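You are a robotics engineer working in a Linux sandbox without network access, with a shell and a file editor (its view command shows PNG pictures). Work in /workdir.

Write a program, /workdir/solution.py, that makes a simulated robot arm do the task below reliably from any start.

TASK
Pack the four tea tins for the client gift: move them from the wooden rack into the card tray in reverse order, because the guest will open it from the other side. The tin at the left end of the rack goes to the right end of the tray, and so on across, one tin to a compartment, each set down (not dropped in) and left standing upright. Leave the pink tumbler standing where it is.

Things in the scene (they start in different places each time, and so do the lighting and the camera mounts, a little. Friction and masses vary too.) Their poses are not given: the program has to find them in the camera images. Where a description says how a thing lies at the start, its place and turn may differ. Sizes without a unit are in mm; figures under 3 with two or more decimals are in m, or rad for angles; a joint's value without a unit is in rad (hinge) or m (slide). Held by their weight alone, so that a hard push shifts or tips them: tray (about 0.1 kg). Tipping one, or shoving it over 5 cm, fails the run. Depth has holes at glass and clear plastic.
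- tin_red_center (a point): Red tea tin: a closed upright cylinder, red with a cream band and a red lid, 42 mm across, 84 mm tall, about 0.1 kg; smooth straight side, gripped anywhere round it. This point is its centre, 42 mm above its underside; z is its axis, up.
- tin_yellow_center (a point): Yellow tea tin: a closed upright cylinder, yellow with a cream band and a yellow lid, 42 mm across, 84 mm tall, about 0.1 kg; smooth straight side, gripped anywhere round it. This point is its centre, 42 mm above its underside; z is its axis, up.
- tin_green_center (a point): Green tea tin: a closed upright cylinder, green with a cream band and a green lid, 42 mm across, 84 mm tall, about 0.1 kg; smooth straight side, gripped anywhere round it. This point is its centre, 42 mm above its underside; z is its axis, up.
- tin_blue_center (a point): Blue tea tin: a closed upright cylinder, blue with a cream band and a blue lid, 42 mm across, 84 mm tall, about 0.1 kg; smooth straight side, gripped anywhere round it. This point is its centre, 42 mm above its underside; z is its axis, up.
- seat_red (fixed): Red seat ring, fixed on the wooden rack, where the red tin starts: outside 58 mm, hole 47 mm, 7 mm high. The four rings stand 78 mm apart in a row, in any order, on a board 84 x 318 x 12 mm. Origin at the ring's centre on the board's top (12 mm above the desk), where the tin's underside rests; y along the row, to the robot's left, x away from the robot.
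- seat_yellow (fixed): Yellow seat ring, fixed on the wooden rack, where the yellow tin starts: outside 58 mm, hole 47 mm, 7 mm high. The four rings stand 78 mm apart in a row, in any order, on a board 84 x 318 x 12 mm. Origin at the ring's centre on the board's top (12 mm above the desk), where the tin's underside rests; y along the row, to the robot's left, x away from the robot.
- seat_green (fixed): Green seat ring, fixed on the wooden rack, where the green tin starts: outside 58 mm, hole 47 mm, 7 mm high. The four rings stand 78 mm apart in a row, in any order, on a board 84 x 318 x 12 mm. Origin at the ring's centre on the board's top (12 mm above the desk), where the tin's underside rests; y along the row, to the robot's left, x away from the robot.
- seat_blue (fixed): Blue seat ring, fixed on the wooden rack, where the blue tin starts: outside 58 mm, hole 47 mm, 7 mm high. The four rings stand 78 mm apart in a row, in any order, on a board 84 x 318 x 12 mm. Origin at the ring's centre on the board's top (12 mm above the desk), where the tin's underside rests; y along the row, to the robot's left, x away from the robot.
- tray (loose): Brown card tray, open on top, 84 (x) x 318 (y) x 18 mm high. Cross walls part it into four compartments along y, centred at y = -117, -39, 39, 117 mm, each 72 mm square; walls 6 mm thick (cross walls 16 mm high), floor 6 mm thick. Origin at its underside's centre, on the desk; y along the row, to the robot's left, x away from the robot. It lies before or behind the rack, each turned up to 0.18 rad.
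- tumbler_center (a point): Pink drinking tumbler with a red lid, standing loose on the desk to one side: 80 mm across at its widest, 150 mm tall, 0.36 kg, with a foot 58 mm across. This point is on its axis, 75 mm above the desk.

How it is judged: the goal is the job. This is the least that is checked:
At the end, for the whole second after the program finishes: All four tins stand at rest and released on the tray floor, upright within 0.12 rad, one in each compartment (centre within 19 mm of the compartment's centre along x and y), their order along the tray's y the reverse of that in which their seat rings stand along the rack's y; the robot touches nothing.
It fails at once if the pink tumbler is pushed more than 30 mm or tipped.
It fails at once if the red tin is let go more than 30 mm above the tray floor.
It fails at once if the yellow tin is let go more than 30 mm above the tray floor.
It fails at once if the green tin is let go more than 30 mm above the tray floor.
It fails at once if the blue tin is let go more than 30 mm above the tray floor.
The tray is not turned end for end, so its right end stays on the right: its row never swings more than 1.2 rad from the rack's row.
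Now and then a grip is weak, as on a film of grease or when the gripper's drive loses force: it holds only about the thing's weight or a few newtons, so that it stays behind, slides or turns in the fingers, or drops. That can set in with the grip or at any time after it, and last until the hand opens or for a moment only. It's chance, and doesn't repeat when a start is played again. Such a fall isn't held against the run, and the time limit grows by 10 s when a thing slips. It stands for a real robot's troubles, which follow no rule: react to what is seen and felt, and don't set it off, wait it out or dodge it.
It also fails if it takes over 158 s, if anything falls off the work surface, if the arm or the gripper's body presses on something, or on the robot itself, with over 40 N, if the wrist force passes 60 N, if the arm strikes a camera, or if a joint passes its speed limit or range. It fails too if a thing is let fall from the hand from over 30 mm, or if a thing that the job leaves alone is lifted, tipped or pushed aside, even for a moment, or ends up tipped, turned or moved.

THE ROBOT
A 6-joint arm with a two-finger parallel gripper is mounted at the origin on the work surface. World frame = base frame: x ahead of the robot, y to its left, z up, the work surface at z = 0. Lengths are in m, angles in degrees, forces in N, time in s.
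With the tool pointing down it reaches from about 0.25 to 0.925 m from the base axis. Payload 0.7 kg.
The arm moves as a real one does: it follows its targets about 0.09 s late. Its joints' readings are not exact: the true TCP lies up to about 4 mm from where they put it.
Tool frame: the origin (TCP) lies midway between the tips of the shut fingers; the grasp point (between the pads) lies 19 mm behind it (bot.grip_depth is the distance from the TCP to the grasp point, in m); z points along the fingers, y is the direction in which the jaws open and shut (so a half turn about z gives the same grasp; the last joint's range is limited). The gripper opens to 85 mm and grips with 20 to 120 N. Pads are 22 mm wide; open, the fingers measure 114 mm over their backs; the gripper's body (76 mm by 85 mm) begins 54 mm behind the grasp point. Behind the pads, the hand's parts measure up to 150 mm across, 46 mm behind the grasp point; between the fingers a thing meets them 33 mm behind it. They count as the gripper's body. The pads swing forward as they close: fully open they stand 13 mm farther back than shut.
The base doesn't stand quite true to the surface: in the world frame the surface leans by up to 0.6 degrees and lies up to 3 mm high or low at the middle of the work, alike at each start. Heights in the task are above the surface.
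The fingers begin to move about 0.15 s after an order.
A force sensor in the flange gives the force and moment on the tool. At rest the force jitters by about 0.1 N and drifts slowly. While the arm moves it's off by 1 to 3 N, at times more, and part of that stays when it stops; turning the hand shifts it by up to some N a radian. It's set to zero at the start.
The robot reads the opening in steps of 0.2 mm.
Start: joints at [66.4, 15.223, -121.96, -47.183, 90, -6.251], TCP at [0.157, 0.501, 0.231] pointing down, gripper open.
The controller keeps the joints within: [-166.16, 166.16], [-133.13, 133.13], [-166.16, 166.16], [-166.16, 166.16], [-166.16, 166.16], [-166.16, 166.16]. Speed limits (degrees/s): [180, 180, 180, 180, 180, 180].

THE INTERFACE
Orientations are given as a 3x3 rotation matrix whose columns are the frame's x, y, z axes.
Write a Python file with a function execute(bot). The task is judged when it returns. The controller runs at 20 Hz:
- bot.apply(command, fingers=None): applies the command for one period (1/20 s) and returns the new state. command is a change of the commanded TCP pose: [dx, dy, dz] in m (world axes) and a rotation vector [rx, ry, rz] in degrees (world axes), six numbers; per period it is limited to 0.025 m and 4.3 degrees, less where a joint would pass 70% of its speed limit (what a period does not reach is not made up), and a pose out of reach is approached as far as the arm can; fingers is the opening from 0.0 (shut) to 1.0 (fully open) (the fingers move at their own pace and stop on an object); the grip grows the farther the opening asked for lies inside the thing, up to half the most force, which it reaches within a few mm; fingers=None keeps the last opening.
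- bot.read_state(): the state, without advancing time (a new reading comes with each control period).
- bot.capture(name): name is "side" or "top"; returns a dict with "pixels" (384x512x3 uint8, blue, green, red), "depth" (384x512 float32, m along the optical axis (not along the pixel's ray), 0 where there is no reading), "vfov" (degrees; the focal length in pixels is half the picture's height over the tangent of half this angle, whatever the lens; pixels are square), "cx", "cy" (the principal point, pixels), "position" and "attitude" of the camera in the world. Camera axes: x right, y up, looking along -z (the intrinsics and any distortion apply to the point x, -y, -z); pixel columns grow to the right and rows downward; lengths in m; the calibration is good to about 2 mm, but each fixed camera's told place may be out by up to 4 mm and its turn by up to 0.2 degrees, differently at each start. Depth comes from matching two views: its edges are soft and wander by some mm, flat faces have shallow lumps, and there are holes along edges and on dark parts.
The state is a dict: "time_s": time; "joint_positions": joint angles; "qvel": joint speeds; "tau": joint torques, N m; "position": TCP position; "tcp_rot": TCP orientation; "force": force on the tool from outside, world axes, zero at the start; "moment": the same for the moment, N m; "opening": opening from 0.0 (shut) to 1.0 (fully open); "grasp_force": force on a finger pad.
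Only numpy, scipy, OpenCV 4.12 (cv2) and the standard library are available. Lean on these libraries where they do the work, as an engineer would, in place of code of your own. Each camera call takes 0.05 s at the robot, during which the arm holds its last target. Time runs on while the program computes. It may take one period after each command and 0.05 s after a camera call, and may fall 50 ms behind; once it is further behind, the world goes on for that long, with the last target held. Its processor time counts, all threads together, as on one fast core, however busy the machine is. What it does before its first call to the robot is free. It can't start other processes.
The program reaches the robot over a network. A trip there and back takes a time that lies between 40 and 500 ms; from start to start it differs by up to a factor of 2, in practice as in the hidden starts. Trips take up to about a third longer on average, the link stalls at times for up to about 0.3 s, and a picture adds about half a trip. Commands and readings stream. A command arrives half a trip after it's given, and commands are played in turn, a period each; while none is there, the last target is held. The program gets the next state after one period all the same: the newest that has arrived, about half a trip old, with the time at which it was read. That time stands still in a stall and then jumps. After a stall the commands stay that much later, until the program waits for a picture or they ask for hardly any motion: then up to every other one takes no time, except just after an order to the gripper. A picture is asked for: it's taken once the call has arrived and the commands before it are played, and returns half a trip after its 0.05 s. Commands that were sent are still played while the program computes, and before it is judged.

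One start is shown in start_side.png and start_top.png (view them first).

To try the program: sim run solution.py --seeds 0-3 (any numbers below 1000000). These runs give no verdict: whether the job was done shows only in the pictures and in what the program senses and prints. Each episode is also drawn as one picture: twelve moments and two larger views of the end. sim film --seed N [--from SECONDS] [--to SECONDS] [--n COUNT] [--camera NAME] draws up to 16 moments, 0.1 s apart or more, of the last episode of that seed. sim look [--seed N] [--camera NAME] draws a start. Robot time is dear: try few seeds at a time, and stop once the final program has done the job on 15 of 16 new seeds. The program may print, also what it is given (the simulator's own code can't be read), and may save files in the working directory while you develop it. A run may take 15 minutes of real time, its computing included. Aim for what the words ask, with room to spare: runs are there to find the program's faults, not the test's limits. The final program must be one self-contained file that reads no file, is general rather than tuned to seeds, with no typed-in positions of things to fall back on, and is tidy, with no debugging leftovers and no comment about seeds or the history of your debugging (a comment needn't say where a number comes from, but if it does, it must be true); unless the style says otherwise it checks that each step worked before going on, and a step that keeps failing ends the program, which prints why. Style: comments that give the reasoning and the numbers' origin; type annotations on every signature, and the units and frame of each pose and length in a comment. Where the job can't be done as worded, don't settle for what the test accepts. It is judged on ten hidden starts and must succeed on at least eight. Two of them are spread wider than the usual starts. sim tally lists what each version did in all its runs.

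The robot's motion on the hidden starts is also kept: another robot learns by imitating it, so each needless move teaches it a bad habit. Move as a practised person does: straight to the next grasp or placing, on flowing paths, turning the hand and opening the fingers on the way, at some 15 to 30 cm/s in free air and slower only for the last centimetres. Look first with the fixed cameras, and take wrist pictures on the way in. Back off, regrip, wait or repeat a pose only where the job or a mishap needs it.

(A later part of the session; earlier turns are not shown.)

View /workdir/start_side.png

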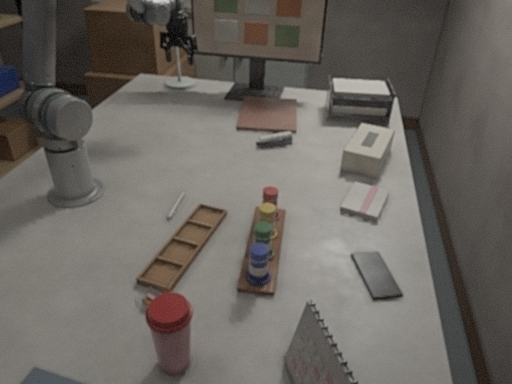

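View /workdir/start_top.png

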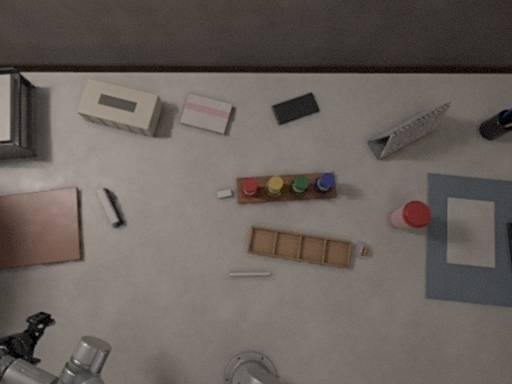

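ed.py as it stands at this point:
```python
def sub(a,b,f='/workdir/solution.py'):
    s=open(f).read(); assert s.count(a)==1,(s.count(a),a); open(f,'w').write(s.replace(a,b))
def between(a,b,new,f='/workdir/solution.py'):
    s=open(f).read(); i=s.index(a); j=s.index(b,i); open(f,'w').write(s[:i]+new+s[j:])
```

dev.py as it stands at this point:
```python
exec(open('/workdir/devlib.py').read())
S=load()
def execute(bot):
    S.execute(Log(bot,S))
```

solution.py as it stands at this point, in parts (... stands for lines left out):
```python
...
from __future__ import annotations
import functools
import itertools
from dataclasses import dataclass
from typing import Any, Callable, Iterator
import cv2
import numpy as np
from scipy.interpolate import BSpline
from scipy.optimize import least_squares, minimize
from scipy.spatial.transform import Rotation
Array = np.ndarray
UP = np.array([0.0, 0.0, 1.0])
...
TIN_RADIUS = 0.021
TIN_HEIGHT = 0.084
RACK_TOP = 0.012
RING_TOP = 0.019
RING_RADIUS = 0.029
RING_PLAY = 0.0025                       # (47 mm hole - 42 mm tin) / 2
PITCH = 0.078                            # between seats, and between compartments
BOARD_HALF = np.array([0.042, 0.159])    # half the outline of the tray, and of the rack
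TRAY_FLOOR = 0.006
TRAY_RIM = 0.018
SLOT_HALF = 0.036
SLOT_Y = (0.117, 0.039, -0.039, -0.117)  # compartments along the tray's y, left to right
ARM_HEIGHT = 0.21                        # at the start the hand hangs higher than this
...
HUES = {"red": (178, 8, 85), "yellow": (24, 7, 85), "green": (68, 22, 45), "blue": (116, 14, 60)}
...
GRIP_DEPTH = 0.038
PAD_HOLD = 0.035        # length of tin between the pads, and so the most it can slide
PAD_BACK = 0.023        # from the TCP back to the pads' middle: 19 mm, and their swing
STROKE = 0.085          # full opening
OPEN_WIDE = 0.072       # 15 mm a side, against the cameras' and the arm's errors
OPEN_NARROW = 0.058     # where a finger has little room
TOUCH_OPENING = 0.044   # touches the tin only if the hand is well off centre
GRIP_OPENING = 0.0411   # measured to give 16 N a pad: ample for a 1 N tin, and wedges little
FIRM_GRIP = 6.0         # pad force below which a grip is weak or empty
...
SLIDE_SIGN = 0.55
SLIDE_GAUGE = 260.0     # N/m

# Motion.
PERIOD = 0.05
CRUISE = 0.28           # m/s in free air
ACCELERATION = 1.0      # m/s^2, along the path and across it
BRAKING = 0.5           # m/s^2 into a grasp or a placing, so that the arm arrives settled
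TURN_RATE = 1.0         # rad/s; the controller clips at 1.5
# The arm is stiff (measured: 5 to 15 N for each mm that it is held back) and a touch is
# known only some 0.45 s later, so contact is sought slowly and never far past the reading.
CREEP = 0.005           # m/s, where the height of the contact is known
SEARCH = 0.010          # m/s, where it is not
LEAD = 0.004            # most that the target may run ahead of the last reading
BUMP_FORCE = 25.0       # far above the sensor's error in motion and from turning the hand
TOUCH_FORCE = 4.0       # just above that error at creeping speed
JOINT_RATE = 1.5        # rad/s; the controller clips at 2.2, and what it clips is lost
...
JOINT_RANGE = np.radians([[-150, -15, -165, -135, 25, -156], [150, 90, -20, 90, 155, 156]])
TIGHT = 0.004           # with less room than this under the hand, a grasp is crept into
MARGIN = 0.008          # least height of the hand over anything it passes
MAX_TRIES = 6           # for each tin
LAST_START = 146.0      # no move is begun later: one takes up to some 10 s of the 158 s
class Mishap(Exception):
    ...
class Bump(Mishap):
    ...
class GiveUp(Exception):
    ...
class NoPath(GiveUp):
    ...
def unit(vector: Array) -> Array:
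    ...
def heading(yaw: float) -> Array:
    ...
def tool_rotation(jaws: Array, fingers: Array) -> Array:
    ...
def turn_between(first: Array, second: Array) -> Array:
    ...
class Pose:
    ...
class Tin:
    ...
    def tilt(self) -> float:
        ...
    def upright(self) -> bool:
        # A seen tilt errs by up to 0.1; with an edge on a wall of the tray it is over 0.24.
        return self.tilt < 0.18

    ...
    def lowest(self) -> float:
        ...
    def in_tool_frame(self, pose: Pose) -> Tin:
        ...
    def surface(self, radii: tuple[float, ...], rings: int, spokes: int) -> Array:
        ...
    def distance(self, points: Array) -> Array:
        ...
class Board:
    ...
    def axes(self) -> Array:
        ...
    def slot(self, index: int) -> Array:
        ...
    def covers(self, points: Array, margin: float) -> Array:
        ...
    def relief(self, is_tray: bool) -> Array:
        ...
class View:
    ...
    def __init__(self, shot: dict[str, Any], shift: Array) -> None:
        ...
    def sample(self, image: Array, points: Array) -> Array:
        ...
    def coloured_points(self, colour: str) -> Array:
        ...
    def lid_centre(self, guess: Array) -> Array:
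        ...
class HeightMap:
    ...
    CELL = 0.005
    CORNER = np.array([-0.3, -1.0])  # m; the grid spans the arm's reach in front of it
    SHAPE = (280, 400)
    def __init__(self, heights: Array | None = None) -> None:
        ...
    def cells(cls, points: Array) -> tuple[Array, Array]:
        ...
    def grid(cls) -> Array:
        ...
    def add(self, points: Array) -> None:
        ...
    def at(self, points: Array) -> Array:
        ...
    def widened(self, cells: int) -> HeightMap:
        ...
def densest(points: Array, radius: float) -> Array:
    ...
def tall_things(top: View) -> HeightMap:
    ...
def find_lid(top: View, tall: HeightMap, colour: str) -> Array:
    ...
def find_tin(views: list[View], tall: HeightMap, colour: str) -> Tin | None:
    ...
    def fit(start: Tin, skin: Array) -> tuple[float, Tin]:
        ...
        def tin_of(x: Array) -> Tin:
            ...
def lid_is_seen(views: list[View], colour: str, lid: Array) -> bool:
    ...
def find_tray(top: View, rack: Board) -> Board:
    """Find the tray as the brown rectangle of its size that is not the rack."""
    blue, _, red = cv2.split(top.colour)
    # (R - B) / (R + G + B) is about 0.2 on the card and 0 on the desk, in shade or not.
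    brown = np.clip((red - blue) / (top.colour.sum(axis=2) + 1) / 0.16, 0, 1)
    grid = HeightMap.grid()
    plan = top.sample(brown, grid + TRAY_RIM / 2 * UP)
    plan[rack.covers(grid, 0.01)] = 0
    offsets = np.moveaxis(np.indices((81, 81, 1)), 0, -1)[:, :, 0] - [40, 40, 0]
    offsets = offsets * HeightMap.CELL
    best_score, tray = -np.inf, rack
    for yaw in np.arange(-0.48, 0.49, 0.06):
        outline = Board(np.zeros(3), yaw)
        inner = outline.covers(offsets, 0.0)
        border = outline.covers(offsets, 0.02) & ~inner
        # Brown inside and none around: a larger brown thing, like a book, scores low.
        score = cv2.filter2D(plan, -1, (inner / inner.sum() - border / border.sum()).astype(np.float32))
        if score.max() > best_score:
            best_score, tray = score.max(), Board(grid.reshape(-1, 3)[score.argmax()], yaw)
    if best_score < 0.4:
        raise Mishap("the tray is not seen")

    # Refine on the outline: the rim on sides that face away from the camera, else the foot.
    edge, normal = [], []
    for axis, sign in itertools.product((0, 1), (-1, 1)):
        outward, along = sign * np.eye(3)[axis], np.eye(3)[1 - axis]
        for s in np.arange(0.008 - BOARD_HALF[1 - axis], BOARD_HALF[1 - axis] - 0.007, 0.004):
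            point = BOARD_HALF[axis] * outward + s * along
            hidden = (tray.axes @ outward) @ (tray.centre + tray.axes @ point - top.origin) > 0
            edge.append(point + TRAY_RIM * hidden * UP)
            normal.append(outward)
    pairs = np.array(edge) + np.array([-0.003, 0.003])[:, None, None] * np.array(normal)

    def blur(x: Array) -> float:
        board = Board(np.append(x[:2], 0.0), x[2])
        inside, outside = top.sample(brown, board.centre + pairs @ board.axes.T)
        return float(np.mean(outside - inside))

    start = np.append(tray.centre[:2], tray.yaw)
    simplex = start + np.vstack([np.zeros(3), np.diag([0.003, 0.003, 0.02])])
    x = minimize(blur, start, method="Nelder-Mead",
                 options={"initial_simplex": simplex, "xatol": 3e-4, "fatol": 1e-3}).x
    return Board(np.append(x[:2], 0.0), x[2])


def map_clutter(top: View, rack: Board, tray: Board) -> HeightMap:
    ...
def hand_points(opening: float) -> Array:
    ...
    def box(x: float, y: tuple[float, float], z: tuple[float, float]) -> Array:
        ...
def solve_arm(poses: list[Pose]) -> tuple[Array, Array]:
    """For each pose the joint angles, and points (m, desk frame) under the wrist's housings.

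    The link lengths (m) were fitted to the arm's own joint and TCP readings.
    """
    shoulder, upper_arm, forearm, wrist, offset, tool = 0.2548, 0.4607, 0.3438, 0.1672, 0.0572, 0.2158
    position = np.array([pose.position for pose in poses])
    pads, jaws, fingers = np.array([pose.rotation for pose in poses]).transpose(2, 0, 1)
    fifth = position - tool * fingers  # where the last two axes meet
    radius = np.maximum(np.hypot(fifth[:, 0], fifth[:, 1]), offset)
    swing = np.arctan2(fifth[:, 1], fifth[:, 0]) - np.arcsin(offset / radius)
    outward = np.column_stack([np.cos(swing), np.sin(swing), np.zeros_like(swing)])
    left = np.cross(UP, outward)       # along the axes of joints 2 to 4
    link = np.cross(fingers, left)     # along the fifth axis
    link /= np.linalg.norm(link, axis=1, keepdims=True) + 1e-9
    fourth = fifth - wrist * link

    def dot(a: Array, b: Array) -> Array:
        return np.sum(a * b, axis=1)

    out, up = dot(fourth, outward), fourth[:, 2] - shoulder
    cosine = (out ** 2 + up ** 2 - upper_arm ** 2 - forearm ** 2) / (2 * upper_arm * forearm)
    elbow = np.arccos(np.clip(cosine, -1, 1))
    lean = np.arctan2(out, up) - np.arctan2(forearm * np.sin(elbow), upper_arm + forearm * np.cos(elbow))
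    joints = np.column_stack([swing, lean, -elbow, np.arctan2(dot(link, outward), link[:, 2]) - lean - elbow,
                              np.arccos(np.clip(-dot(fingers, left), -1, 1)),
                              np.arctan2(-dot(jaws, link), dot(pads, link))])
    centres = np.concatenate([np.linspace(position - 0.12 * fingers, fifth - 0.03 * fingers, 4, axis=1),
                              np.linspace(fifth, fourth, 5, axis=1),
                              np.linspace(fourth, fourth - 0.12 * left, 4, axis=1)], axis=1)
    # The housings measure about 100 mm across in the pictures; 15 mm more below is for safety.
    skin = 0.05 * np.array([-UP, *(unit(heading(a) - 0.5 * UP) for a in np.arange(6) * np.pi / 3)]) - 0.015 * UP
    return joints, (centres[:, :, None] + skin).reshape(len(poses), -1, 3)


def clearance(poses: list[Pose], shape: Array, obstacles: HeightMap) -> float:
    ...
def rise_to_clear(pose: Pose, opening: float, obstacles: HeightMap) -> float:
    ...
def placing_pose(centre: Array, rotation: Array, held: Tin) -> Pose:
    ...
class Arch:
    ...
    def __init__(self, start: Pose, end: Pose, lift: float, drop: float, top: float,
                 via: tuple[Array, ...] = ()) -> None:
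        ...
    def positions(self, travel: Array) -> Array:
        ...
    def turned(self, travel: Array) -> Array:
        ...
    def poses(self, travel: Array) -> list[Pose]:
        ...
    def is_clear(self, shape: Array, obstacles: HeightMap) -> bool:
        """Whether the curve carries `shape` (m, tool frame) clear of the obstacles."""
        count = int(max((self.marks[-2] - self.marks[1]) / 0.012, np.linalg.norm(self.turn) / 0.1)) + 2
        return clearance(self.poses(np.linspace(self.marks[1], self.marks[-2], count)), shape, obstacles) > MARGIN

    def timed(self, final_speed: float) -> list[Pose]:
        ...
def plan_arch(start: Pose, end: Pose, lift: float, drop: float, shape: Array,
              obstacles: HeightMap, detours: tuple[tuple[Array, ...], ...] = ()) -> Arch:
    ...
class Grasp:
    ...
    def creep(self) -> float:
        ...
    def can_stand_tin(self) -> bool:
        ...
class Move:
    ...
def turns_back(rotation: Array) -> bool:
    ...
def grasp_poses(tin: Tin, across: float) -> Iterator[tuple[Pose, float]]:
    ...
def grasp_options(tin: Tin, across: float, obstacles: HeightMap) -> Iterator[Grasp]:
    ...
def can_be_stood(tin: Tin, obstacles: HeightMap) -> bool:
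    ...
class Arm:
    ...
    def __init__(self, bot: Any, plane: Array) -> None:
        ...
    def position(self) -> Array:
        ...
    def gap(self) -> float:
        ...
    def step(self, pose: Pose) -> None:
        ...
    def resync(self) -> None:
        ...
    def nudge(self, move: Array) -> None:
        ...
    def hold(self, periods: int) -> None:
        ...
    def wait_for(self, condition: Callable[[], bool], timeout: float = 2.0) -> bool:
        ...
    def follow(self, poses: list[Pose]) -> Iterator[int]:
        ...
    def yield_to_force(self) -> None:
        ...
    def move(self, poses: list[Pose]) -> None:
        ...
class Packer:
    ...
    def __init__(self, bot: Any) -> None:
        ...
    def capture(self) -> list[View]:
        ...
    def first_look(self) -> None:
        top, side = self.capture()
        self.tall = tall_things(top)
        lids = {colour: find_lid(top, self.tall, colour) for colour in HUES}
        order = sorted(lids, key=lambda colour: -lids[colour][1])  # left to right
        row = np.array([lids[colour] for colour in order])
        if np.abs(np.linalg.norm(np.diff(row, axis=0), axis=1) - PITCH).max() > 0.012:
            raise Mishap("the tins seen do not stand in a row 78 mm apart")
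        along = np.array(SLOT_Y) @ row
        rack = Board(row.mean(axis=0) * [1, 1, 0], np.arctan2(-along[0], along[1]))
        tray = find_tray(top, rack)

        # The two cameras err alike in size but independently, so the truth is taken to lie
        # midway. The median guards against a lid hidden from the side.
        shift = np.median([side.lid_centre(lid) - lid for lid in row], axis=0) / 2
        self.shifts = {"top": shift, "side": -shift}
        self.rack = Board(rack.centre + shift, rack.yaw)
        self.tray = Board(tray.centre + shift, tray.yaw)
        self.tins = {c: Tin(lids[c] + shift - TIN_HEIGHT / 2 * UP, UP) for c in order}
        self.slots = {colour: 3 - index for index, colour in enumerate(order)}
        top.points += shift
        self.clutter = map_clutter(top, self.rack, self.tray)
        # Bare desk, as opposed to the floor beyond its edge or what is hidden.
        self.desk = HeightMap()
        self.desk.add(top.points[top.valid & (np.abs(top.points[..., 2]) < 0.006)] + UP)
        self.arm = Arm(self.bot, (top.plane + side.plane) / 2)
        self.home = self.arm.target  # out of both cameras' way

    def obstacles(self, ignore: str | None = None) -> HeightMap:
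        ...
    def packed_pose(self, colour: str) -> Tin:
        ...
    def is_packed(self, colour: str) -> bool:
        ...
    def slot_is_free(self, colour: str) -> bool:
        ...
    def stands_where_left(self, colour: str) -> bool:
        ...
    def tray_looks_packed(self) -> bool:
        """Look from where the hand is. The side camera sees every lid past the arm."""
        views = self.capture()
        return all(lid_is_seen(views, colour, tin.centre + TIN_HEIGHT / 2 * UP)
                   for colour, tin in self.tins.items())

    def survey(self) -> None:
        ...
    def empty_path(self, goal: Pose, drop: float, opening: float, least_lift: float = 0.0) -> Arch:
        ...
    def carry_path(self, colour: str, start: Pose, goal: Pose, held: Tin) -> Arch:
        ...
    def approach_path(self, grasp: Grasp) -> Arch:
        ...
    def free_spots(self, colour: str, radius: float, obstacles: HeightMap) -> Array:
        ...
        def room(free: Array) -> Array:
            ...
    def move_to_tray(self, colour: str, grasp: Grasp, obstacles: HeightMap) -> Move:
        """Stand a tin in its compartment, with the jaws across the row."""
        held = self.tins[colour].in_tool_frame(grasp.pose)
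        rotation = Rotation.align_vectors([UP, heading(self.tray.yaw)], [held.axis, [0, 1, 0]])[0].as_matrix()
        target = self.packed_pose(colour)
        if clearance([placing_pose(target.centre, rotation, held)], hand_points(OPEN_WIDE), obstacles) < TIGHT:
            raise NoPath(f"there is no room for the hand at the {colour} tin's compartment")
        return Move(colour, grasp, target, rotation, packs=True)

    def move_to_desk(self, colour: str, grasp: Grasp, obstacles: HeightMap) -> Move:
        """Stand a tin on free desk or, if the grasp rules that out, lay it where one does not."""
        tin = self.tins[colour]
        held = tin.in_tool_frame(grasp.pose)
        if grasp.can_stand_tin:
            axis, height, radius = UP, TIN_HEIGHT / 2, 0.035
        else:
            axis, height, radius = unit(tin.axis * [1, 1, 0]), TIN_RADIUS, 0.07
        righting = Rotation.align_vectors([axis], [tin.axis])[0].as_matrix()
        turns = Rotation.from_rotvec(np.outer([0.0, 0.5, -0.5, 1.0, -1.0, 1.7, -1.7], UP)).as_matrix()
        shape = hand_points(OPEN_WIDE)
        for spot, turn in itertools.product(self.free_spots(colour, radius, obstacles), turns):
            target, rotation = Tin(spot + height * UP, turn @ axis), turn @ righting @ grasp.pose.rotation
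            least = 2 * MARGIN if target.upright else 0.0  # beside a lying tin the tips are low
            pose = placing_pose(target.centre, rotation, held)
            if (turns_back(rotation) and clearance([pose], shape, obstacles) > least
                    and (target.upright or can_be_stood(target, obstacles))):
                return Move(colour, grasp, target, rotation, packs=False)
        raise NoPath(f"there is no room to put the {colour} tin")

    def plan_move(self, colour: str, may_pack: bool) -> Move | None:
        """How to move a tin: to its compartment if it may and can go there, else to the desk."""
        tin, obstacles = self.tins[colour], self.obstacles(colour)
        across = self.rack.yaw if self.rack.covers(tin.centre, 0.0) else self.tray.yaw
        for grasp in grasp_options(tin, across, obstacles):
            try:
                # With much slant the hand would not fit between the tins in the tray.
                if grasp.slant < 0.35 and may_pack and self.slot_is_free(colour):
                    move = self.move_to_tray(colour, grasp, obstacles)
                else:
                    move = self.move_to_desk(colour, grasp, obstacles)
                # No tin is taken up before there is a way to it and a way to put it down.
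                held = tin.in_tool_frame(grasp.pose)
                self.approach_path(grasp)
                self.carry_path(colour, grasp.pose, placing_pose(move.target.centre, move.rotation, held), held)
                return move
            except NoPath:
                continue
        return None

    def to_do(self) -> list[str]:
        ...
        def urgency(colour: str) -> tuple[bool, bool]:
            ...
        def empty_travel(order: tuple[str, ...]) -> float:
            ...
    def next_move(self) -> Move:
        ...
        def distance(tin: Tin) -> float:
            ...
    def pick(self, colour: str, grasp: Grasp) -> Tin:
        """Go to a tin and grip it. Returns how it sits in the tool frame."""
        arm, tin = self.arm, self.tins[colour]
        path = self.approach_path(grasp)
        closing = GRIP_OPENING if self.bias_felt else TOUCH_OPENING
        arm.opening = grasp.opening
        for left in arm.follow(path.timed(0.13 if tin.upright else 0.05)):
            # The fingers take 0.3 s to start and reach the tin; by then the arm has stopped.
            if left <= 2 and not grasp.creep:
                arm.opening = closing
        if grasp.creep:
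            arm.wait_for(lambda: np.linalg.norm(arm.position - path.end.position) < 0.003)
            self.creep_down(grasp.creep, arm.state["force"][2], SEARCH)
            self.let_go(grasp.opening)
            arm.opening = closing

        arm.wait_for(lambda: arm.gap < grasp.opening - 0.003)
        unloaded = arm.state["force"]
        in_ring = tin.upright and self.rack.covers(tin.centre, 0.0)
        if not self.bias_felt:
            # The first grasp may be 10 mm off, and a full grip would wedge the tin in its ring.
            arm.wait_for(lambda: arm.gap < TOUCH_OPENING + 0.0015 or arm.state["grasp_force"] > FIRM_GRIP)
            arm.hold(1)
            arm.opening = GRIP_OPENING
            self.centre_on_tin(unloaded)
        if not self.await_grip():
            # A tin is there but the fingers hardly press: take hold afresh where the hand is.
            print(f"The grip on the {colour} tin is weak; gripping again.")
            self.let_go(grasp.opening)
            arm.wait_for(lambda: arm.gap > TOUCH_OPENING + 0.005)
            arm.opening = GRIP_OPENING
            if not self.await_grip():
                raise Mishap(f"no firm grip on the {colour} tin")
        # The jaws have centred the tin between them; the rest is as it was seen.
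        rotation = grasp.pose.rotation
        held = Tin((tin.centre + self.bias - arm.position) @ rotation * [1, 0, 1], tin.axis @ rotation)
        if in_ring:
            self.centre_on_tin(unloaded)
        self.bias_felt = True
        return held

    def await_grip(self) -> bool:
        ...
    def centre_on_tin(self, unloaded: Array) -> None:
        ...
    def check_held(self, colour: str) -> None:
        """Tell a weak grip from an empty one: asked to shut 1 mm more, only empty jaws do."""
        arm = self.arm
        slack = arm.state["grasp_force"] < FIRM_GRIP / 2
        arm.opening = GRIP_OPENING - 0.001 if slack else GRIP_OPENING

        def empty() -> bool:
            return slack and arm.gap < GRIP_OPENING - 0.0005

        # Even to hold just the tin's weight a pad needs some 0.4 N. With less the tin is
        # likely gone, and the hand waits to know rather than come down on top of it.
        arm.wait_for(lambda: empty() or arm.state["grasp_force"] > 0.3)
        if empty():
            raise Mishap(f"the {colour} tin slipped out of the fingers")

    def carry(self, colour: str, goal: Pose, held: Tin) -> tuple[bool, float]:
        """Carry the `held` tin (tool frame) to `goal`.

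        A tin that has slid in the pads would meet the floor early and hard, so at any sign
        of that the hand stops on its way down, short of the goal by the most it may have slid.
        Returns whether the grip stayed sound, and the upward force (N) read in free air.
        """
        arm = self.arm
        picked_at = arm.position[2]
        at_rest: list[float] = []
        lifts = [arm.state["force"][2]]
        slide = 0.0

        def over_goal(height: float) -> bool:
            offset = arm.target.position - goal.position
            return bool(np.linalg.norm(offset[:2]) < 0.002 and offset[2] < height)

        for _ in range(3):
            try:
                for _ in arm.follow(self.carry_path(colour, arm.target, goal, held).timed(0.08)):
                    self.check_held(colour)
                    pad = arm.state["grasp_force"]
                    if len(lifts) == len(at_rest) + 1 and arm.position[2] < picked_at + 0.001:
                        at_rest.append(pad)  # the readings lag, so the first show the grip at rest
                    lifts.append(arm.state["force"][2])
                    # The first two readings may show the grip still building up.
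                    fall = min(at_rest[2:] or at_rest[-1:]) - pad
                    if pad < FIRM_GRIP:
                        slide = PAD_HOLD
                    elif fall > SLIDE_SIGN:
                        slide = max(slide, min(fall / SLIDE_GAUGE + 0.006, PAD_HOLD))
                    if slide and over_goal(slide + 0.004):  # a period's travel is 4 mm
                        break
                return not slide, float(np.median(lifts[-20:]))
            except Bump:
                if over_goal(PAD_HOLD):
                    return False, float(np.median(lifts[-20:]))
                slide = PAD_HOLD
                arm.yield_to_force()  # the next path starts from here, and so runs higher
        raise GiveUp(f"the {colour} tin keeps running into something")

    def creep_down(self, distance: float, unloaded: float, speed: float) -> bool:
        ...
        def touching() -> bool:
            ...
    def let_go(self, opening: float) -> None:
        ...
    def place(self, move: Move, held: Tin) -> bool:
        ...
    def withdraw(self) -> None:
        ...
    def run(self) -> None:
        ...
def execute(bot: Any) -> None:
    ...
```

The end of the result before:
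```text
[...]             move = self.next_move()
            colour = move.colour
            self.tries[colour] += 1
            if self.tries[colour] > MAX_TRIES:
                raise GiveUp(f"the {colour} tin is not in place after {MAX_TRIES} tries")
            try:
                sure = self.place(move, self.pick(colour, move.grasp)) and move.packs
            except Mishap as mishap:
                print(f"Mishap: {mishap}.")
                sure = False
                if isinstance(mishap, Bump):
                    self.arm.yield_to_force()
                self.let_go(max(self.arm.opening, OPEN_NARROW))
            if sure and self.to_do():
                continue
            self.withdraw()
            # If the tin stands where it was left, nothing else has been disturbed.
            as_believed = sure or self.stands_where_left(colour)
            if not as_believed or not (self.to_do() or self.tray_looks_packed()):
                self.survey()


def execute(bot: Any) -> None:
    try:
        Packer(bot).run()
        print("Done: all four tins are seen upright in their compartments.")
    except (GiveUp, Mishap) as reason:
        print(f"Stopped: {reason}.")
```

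```bash
cd /workdir; python3 - <<'E'
from ed import *
sub('''        arm.wait_for(lambda: empty() or arm.state["grasp_force"] > 0.3)
        if empty():
''','''        if not arm.wait_for(lambda: empty() or arm.state["grasp_force"] > 0.3) or empty():
''')
sub("measured: 5 to 15 N","measured: 3 to 15 N")
sub("errs by up to 0.1;","errs by up to about 0.1;")
sub("The side camera sees every lid past the arm.","As a rule the side camera sees every lid past the arm.")
sub('''    skin = 0.05 * np.array([-UP, *(unit(heading(a) - 0.5 * UP) for a in np.arange(6) * np.pi / 3)]) - 0.015 * UP
''','''    skin = 0.05 * np.array([-UP, *(unit(heading(a) - 0.5 * UP) for a in np.arange(6) * np.pi / 3)])
    skin -= 0.015 * UP
''')
sub('''        return clearance(self.poses(np.linspace(self.marks[1], self.marks[-2], count)), shape, obstacles) > MARGIN
''','''        poses = self.poses(np.linspace(self.marks[1], self.marks[-2], count))
        return clearance(poses, shape, obstacles) > MARGIN
''')
sub('''        if clearance([placing_pose(target.centre, rotation, held)], hand_points(OPEN_WIDE), obstacles) < TIGHT:
''','''        pose = placing_pose(target.centre, rotation, held)
        if clearance([pose], hand_points(OPEN_WIDE), obstacles) < TIGHT:
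''')
sub('''                self.carry_path(colour, grasp.pose, placing_pose(move.target.centre, move.rotation, held), held)
''','''                goal = placing_pose(move.target.centre, move.rotation, held)
                self.carry_path(colour, grasp.pose, goal, held)
''')
sub('''        self.desk = HeightMap()
''','''        self.desk = HeightMap()  # 1 where there is, 0 elsewhere
''')
sub('''        self.tins = {c: Tin(lids''','''        self.tins = {c: Tin(lids''')
sub('''        self.slots = {colour: 3 - index for index, colour in enumerate(order)}
''','''        self.slots = {colour: 3 - index for index, colour in enumerate(order)}  # the reversal
''')
sub("    def blur(x","    def misfit(x");sub("minimize(blur,","minimize(misfit,")
sub('''        if np.abs(np.linalg.norm(np.diff''','''        if np.abs(np.linalg.norm(np.diff''')
sub('''        for left in arm.follow(path.timed(''','''        # m/s on the way down: a toppled tin's place and the room beside it are less sure.
        for left in arm.follow(path.timed(''')
sub('''        picked_at = arm.position[2]
        at_rest: list[float] = []
        lifts = [arm.state["force"][2]]
        slide = 0.0
''','''        picked_at = arm.position[2]      # m, desk frame
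        at_rest: list[float] = []        # N, pad forces before the tin left its place
        lifts = [arm.state["force"][2]]  # N, upward forces on the hand
        slide = 0.0                      # m, the most that the tin may have slid
''')
sub('''    def dot(a: Array''','''    def dot(a: Array''')
sub('''    if best_score < 0.4:
''','''    if best_score < 0.4:  # a perfect match scores 1
''')
E
python3 - <<'E'
import pickle,glob,numpy as np,re,mock
src=open('/workdir/solution.py').read().replace("    if best_score < 0.4:","    SC.append(round(float(best_score),2))\n    if best_score < 0.4:")
import types,sys;S=types.ModuleType('x');sys.modules['x']=S;S.SC=[];exec(src,S.__dict__)
st=pickle.load(open(glob.glob('data/g*')[0],'rb'))['state']
for i in('66431989874','16655668348','16570446021','93568937949'):
    fs=sorted(glob.glob(f'data/c{i}*'));L=[pickle.load(open(f,'rb')) for f in fs];S.SC.clear();P=S.Packer(mock.B(L[0],L[1],st));o=[]
    for t in L[2::2]:
        try:o.append(round(1e3*np.linalg.norm(S.find_tray(S.View(t,P.shifts['top']),P.rack).centre-P.tray.centre)))
        except S.Mishap:o.append(None)
    print(S.SC,o)
E
sim run t_topple.py --seeds 12-13 > out.txt;  grep -v 'centre\|\[  0.   0. 100.\]\|creep\|withdraw' out.txt; for i in $(grep -o 'log [0-9]*' out.txt | cut -c5-); do grep -v '#' data/r$i.txt | tail -1; done
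```

```text
[0.81, 0.48, 0.64] [79, 1]
[0.71, 0.61, 0.52, 0.72, 0.72, 0.72, 0.64, 0.74, 0.74, 0.75, 0.53, 0.69, 0.69, 0.5, 0.52] [1, 1, 1, 1, 1, 3, 1, 1, 1, 3, 2, 1, 1, 2]
[0.75, 0.77, 0.58, 0.65, 0.65, 0.65, 0.74, 0.7, 0.69, 0.7, 0.68, 0.58] [3, 21, 1, 1, 1, 4, 2, 2, 2, 1, 18]
[0.8, 0.72, 0.8, 0.79, 0.79, 0.79, 0.79, 0.79, 0.74, 0.62, 0.68, 0.68] [0, 0, 0, 0, 1, 1, 1, 3, 2, 1, 1]
seed 12: ran (95.35 s, 1.23 s of it while the program computed)
  peaks (forces smoothed over 0.04 s; joint_speed as a share of its limit): {'wrist_N': 27.4, 'joint_speed': 0.49}
  printed:
    log 44596894816
    0.9-5.2 pick yellow [-0.3  0.   4.4]
    Mishap: the yellow tin slipped out of the fingers.
    7.2-8.1 stands_where_left yellow True
    8.1-9.9 pick yellow [-0.3 -0.   5.4]
    9.9-12.9 place yellow True
    12.9-15.4 pick green [-0.4 -0.   5. ]
    TOPPLE green u 0.9 az 50 [422.9  29.    0. ]
    Mishap: staged.
    20.0-20.9 stands_where_left green False
    20.9-25.3 survey  None
          green off slot [   8.5 -133.9  -15.6] axis [96.8 13.9 20.7]
    25.3-28.6 pick yellow [-0.7 -0.   5.4]
    28.6-31.9 place yellow True
    33.0-33.9 stands_where_left yellow True
    33.9-37.2 pick green [-18.3  -0.  -13. ]
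    37.2-42.1 place green True
    44.2-45.1 stands_where_left green True
    45.1-47.6 pick yellow [-1.4 -0.   5.3]
    47.6-50.5 place yellow True
    50.5-53.0 pick green [ 0.5 -0.   5.2]
    53.0-56.9 place green True
    56.9-59.4 pick red [-0.5 -0.   5. ]
    TOPPLE red u 0.1 az 64 [571.2  60.8   0. ]
    Mishap: staged.
    63.6-64.6 stands_where_left red False
    64.6-69.3 survey  None
          red off slot [197.6  83.6  -9.6] axis [24.2 97.   0.2]
    69.3-73.7 pick red [-21.8  -0.  -10.8]
    73.7-77.8 place red True
    79.8-80.7 stands_where_left red True
    80.7-82.5 pick red [-0.4 -0.   5. ]
    82.5-86.0 place red True
    86.0-88.5 pick blue [-0.2 -0.   5. ]
    88.5-91.8 place blue True
    93.0-93.0 tray_looks_packed  True
    Done: all four tins are seen upright in their compartments.
seed 13: ran (103.79 s, 1.97 s of it while the program computed)
  peaks (forces smoothed over 0.04 s; joint_speed as a share of its limit): {'wrist_N': 17.22, 'joint_speed': 0.48}
  printed:
    log 44326695671
    0.8-4.5 pick red [-0.9  0.   4.6]
    Mishap: the red tin slipped out of the fingers.
    6.4-7.0 stands_where_left red True
    7.0-8.7 pick red [-0.4 -0.   5. ]
    8.7-12.5 place red True
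    12.5-14.7 pick blue [-0.2 -0.   5. ]
    TOPPLE blue u 0.5 az -108 [524.8 198.2   0. ]
    Mishap: staged.
    19.3-20.0 stands_where_left blue False
    20.0-23.8 survey  None
          blue off slot [  81.1 -132.   -27.5] axis [-34.6 -93.8  -3.2]
    23.8-29.4 pick blue [18.2  0.   0.6]
    29.4-34.3 place blue True
    36.3-37.0 stands_where_left blue True
    37.0-40.2 pick blue [-0.3 -0.   4.5]
    40.2-43.5 place blue True
    43.5-45.8 pick yellow [-0.7 -0.   4.5]
    TOPPLE yellow u 0.5 az 27 [524.8 228.1   0. ]
    Mishap: staged.
    50.6-51.3 stands_where_left yellow False
    51.3-55.0 survey  None
          yellow off slot [ 86.7 107.5 -20.3] axis [82.8 53.6 16.5]
    55.0-58.7 pick yellow [-18.7   0.   -0.4]
    58.7-62.1 place yellow True
    63.9-64.7 stands_where_left yellow True
    64.7-66.9 pick yellow [-0.7 -0.   5.6]
    66.9-70.0 place yellow True
    70.0-72.2 pick green [-0.2 -0.   4.9]
    TOPPLE green u 0.5 az 18 [525.3 267.1   0. ]
    Mishap: staged.
    77.1-77.8 stands_where_left green False
    77.8-83.1 survey  None
          green off slot [ 80.9  66.4 -21.7] axis [97.2 16.7 16.5]
    83.1-86.9 pick green [-8.1  0.   2.5]
    86.9-92.5 place green True
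    93.9-94.6 stands_where_left green True
    94.6-97.5 pick green [-0.5 -0.   5.4]
    97.5-100.5 place green True
    101.7-101.7 tray_looks_packed  True
    Done: all four tins are seen upright in their compartments.
seed 12 drawn, picture: /workdir/pics/film_40_12.png
seed 13 drawn, picture: /workdir/pics/film_40_13.png
2 run
92.95  370.8 240.2 199.9  385.3 253.9 198.0  0.1 0.8 1.8  72.0 72.1 0.0  26 13 -134 -58 90 -56
101.66  392.2 217.6 200.7  401.3 222.8 200.2  0.3 -0.6 0.5  72.0 72.1 0.0  22 13 -134 -57 90 -58
```

```bash
cd /workdir; md5sum solution.py; sim run solution.py --seeds 100-107 | grep -v 'printed'
```

```text
15f3f2db5de4c235baa4c736d15a8142  solution.py
seed 100: ran (27.17 s, 0.32 s of it while the program computed)
  peaks (forces smoothed over 0.04 s; joint_speed as a share of its limit): {'wrist_N': 13.35, 'joint_speed': 0.28}
    Done: all four tins are seen upright in their compartments.
seed 101: ran (28.37 s, 0.32 s of it while the program computed)
  peaks (forces smoothed over 0.04 s; joint_speed as a share of its limit): {'wrist_N': 26.45, 'joint_speed': 0.31}
    Done: all four tins are seen upright in their compartments.
seed 102: ran (26.78 s, 0.31 s of it while the program computed)
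  peaks (forces smoothed over 0.04 s; joint_speed as a share of its limit): {'wrist_N': 11.78, 'joint_speed': 0.27}
    Done: all four tins are seen upright in their compartments.
seed 103: ran (27.14 s, 0.31 s of it while the program computed)
  peaks (forces smoothed over 0.04 s; joint_speed as a share of its limit): {'wrist_N': 17.8, 'joint_speed': 0.3}
    Done: all four tins are seen upright in their compartments.
seed 104: ran (26.2 s, 0.27 s of it while the program computed)
  peaks (forces smoothed over 0.04 s; joint_speed as a share of its limit): {'wrist_N': 12.39, 'joint_speed': 0.26}
    Done: all four tins are seen upright in their compartments.
seed 105: ran (28.42 s, 0.3 s of it while the program computed)
  peaks (forces smoothed over 0.04 s; joint_speed as a share of its limit): {'wrist_N': 13.82, 'joint_speed': 0.26}
    Done: all four tins are seen upright in their compartments.
seed 106: ran (27.21 s, 0.33 s of it while the program computed)
  peaks (forces smoothed over 0.04 s; joint_speed as a share of its limit): {'wrist_N': 24.36, 'joint_speed': 0.34}
    Done: all four tins are seen upright in their compartments.
seed 107: ran (27.57 s, 0.3 s of it while the program computed)
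  peaks (forces smoothed over 0.04 s; joint_speed as a share of its limit): {'wrist_N': 14.47, 'joint_speed': 0.31}
    Done: all four tins are seen upright in their compartments.
seed 100 drawn, picture: /workdir/pics/film_48_100.png
seed 101 drawn, picture: /workdir/pics/film_48_101.png
seed 102 drawn, picture: /workdir/pics/film_48_102.png
seed 103 drawn, picture: /workdir/pics/film_48_103.png
seed 104 drawn, picture: /workdir/pics/film_48_104.png
seed 105 drawn, picture: /workdir/pics/film_48_105.png
seed 106 drawn, picture: /workdir/pics/film_48_106.png
seed 107 drawn, picture: /workdir/pics/film_48_107.png
8 run
```

```bash
cd /workdir; sim run solution.py --seeds 108-115 | grep -v 'printed\|drawn'; sim tally | tail -3; python3 - <<'E'
import glob,cv2,numpy as np
t=[]
for s in range(100,116):
    im=cv2.imread(glob.glob(f'pics/film_*_{s}.png')[0])[675:]
    a=cv2.resize(np.hstack([im[130:300,160:440],im[130:340,760:1010][20:190]]),None,fx=1.4,fy=1.4,interpolation=cv2.INTER_CUBIC)
    a=cv2.convertScaleAbs(a,alpha=1.3);cv2.putText(a,str(s),(4,18),0,.6,(0,255,255),2);t.append(a)
cv2.imwrite('v1.png',np.vstack([np.hstack(t[i:i+2]) for i in range(0,16,2)]))
E
```

View /workdir/v1.png

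```text
seed 108: ran (27.37 s, 0.31 s of it while the program computed)
  peaks (forces smoothed over 0.04 s; joint_speed as a share of its limit): {'wrist_N': 12.35, 'joint_speed': 0.27}
    Done: all four tins are seen upright in their compartments.
seed 109: ran (29.66 s, 0.29 s of it while the program computed)
  peaks (forces smoothed over 0.04 s; joint_speed as a share of its limit): {'wrist_N': 27.92, 'joint_speed': 0.32}
    Done: all four tins are seen upright in their compartments.
seed 110: ran (26.4 s, 0.29 s of it while the program computed)
  peaks (forces smoothed over 0.04 s; joint_speed as a share of its limit): {'wrist_N': 24.14, 'joint_speed': 0.32}
    Done: all four tins are seen upright in their compartments.
seed 111: ran (27.68 s, 0.3 s of it while the program computed)
  peaks (forces smoothed over 0.04 s; joint_speed as a share of its limit): {'wrist_N': 11.78, 'joint_speed': 0.29}
    Done: all four tins are seen upright in their compartments.
seed 112: ran (2.49 s, 0.33 s of it while the program computed)
  peaks (forces smoothed over 0.04 s; joint_speed as a share of its limit): {'wrist_N': 0.02, 'joint_speed': 0.0}
    Stopped: the hand cannot get at the green tin where it is.
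seed 113: ran (33.27 s, 0.34 s of it while the program computed)
  peaks (forces smoothed over 0.04 s; joint_speed as a share of its limit): {'wrist_N': 15.59, 'joint_speed': 0.36}
    Mishap: the green tin slipped out of the fingers.
    Done: all four tins are seen upright in their compartments.
seed 114: ran (28.23 s, 0.28 s of it while the program computed)
  peaks (forces smoothed over 0.04 s; joint_speed as a share of its limit): {'wrist_N': 22.81, 'joint_speed': 0.35}
    Done: all four tins are seen upright in their compartments.
seed 115: ran (26.59 s, 0.33 s of it while the program computed)
  peaks (forces smoothed over 0.04 s; joint_speed as a share of its limit): {'wrist_N': 21.12, 'joint_speed': 0.37}
    Done: all four tins are seen upright in their compartments.
8 run
version 12, t_lean.py: 1 runs, on seeds 28; peak wrist force 14 N, highest fall 0 mm, largest shift of a thing to be left alone 0 mm
version 13, t_topple.py: 2 runs, on seeds 12-13; peak wrist force 27 N, highest fall 8 mm, largest shift of a thing to be left alone 0 mm
version 14, solution.py as it stands: 16 runs, on seeds 100-115; peak wrist force 28 N, highest fall 0 mm, largest shift of a thing to be left alone 0 mm
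Traceback (most recent call last):
  File "<stdin>", line 4, in <module>
IndexError: list index out of range
```

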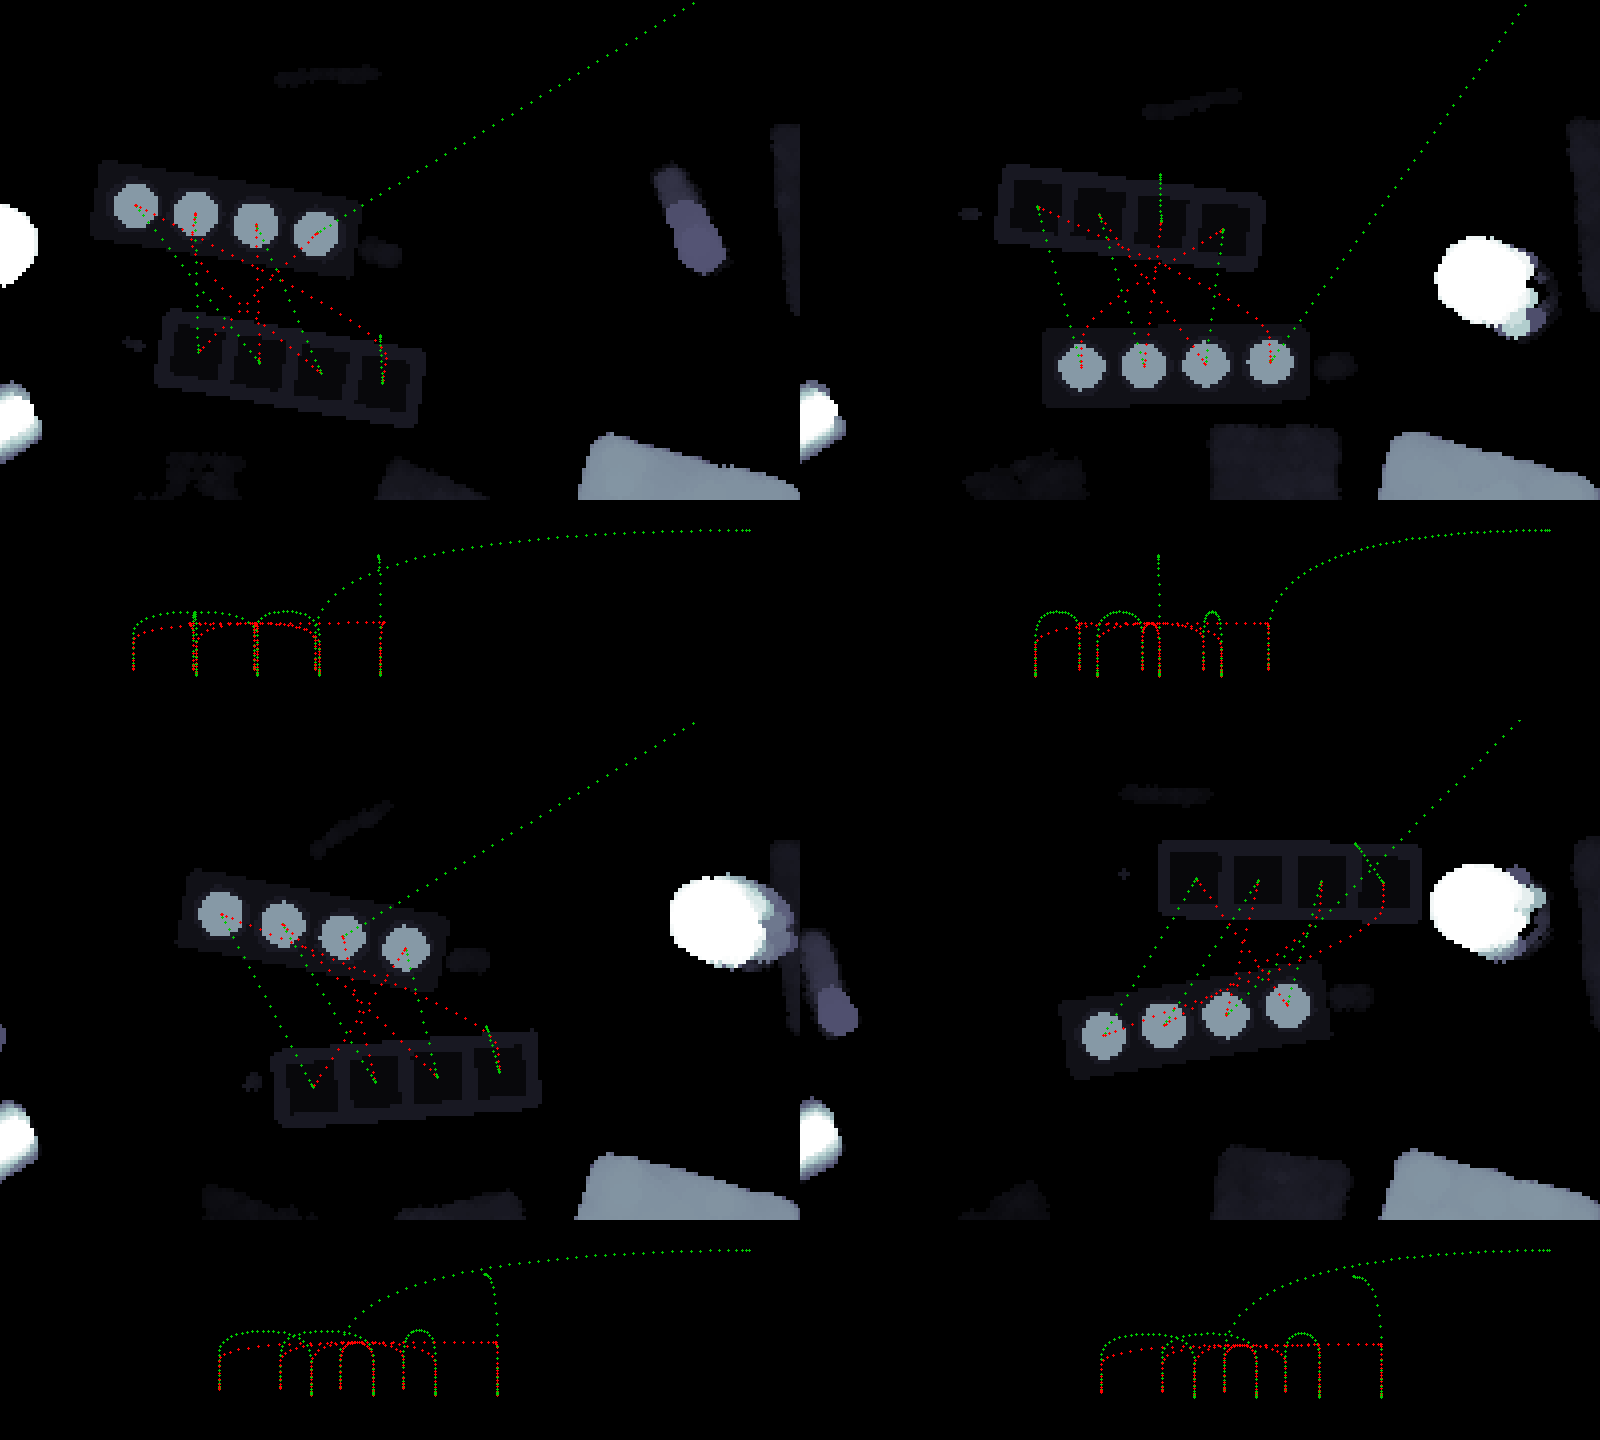

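```bash
cd /workdir; sim run dev.py --seeds 112 | tee out.txt; i=$(grep -o 'log [0-9]*' out.txt | cut -c5-); cat > d112.py <<E
import pickle,glob,numpy as np,solution as S,mock,cv2
np.set_printoptions(precision=3,suppress=True)
st=pickle.load(open(glob.glob('data/g*')[0],'rb'))['state']
L=[pickle.load(open(f,'rb')) for f in sorted(glob.glob('data/c$i*'))]
P=S.Packer(mock.B(L[0],L[1],st));print(P.rack,P.tray,P.to_do(),P.tins)
c=P.to_do()[0];ob=P.obstacles(c);G=list(S.grasp_options(P.tins[c],P.rack.yaw,ob));print(len(G))
for g in G[:4]:
    try:
        s='tray';m=P.move_to_tray(c,g,ob);s='appr';P.approach_path(g);s='ok'
    except S.NoPath: pass
    print(s,g.room,np.degrees(S.solve_arm([g.pose])[0]))
print(S.clearance([P.home],S.hand_points(.072),ob))
cv2.imwrite('v1.png',np.vstack([np.hstack([L[0]['pixels'],L[1]['pixels']]),cv2.resize(cv2.applyColorMap(np.clip(P.obstacles().heights/.22*255,0,255).astype('u1'),cv2.COLORMAP_TURBO)[::-1,::-1],(1024,717))]))
E
python3 d112.py
```

View /workdir/v1.png

```text
seed 112: ran (2.47 s, 0.3 s of it while the program computed)
  peaks (forces smoothed over 0.04 s; joint_speed as a share of its limit): {'wrist_N': 0.02, 'joint_speed': 0.0}
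  printed:
    log 65860552843
    Stopped: the hand cannot get at the green tin where it is.
1 run
Board(centre=array([0.469, 0.09 , 0.   ]), yaw=np.float64(-0.16875820451366624)) Board(centre=array([ 1.109, -0.714,  0.   ]), yaw=np.float64(-0.007240056725999526)) ['green', 'yellow', 'red', 'blue'] {'green': Tin(centre=array([0.489, 0.205, 0.054]), axis=array([0., 0., 1.])), 'blue': Tin(centre=array([0.475, 0.128, 0.054]), axis=array([0., 0., 1.])), 'red': Tin(centre=array([0.462, 0.051, 0.054]), axis=array([0., 0., 1.])), 'yellow': Tin(centre=array([ 0.45 , -0.024,  0.054]), axis=array([0., 0., 1.]))}
65
tray 0.043000000610947664 [[  16.595   39.392 -129.227  -78.619   90.     -63.736]]
tray 0.02153705576868442 [[  10.752   43.205 -133.905  -93.27   106.078  -68.708]]
tray 0.04059788504428642 [[  21.852   38.105 -123.082  -62.      75.409  -57.3  ]]
tray 0.043000000610947664 [[  16.595   39.392 -129.227  -78.619   90.     -48.736]]
0.2339223429302738
```

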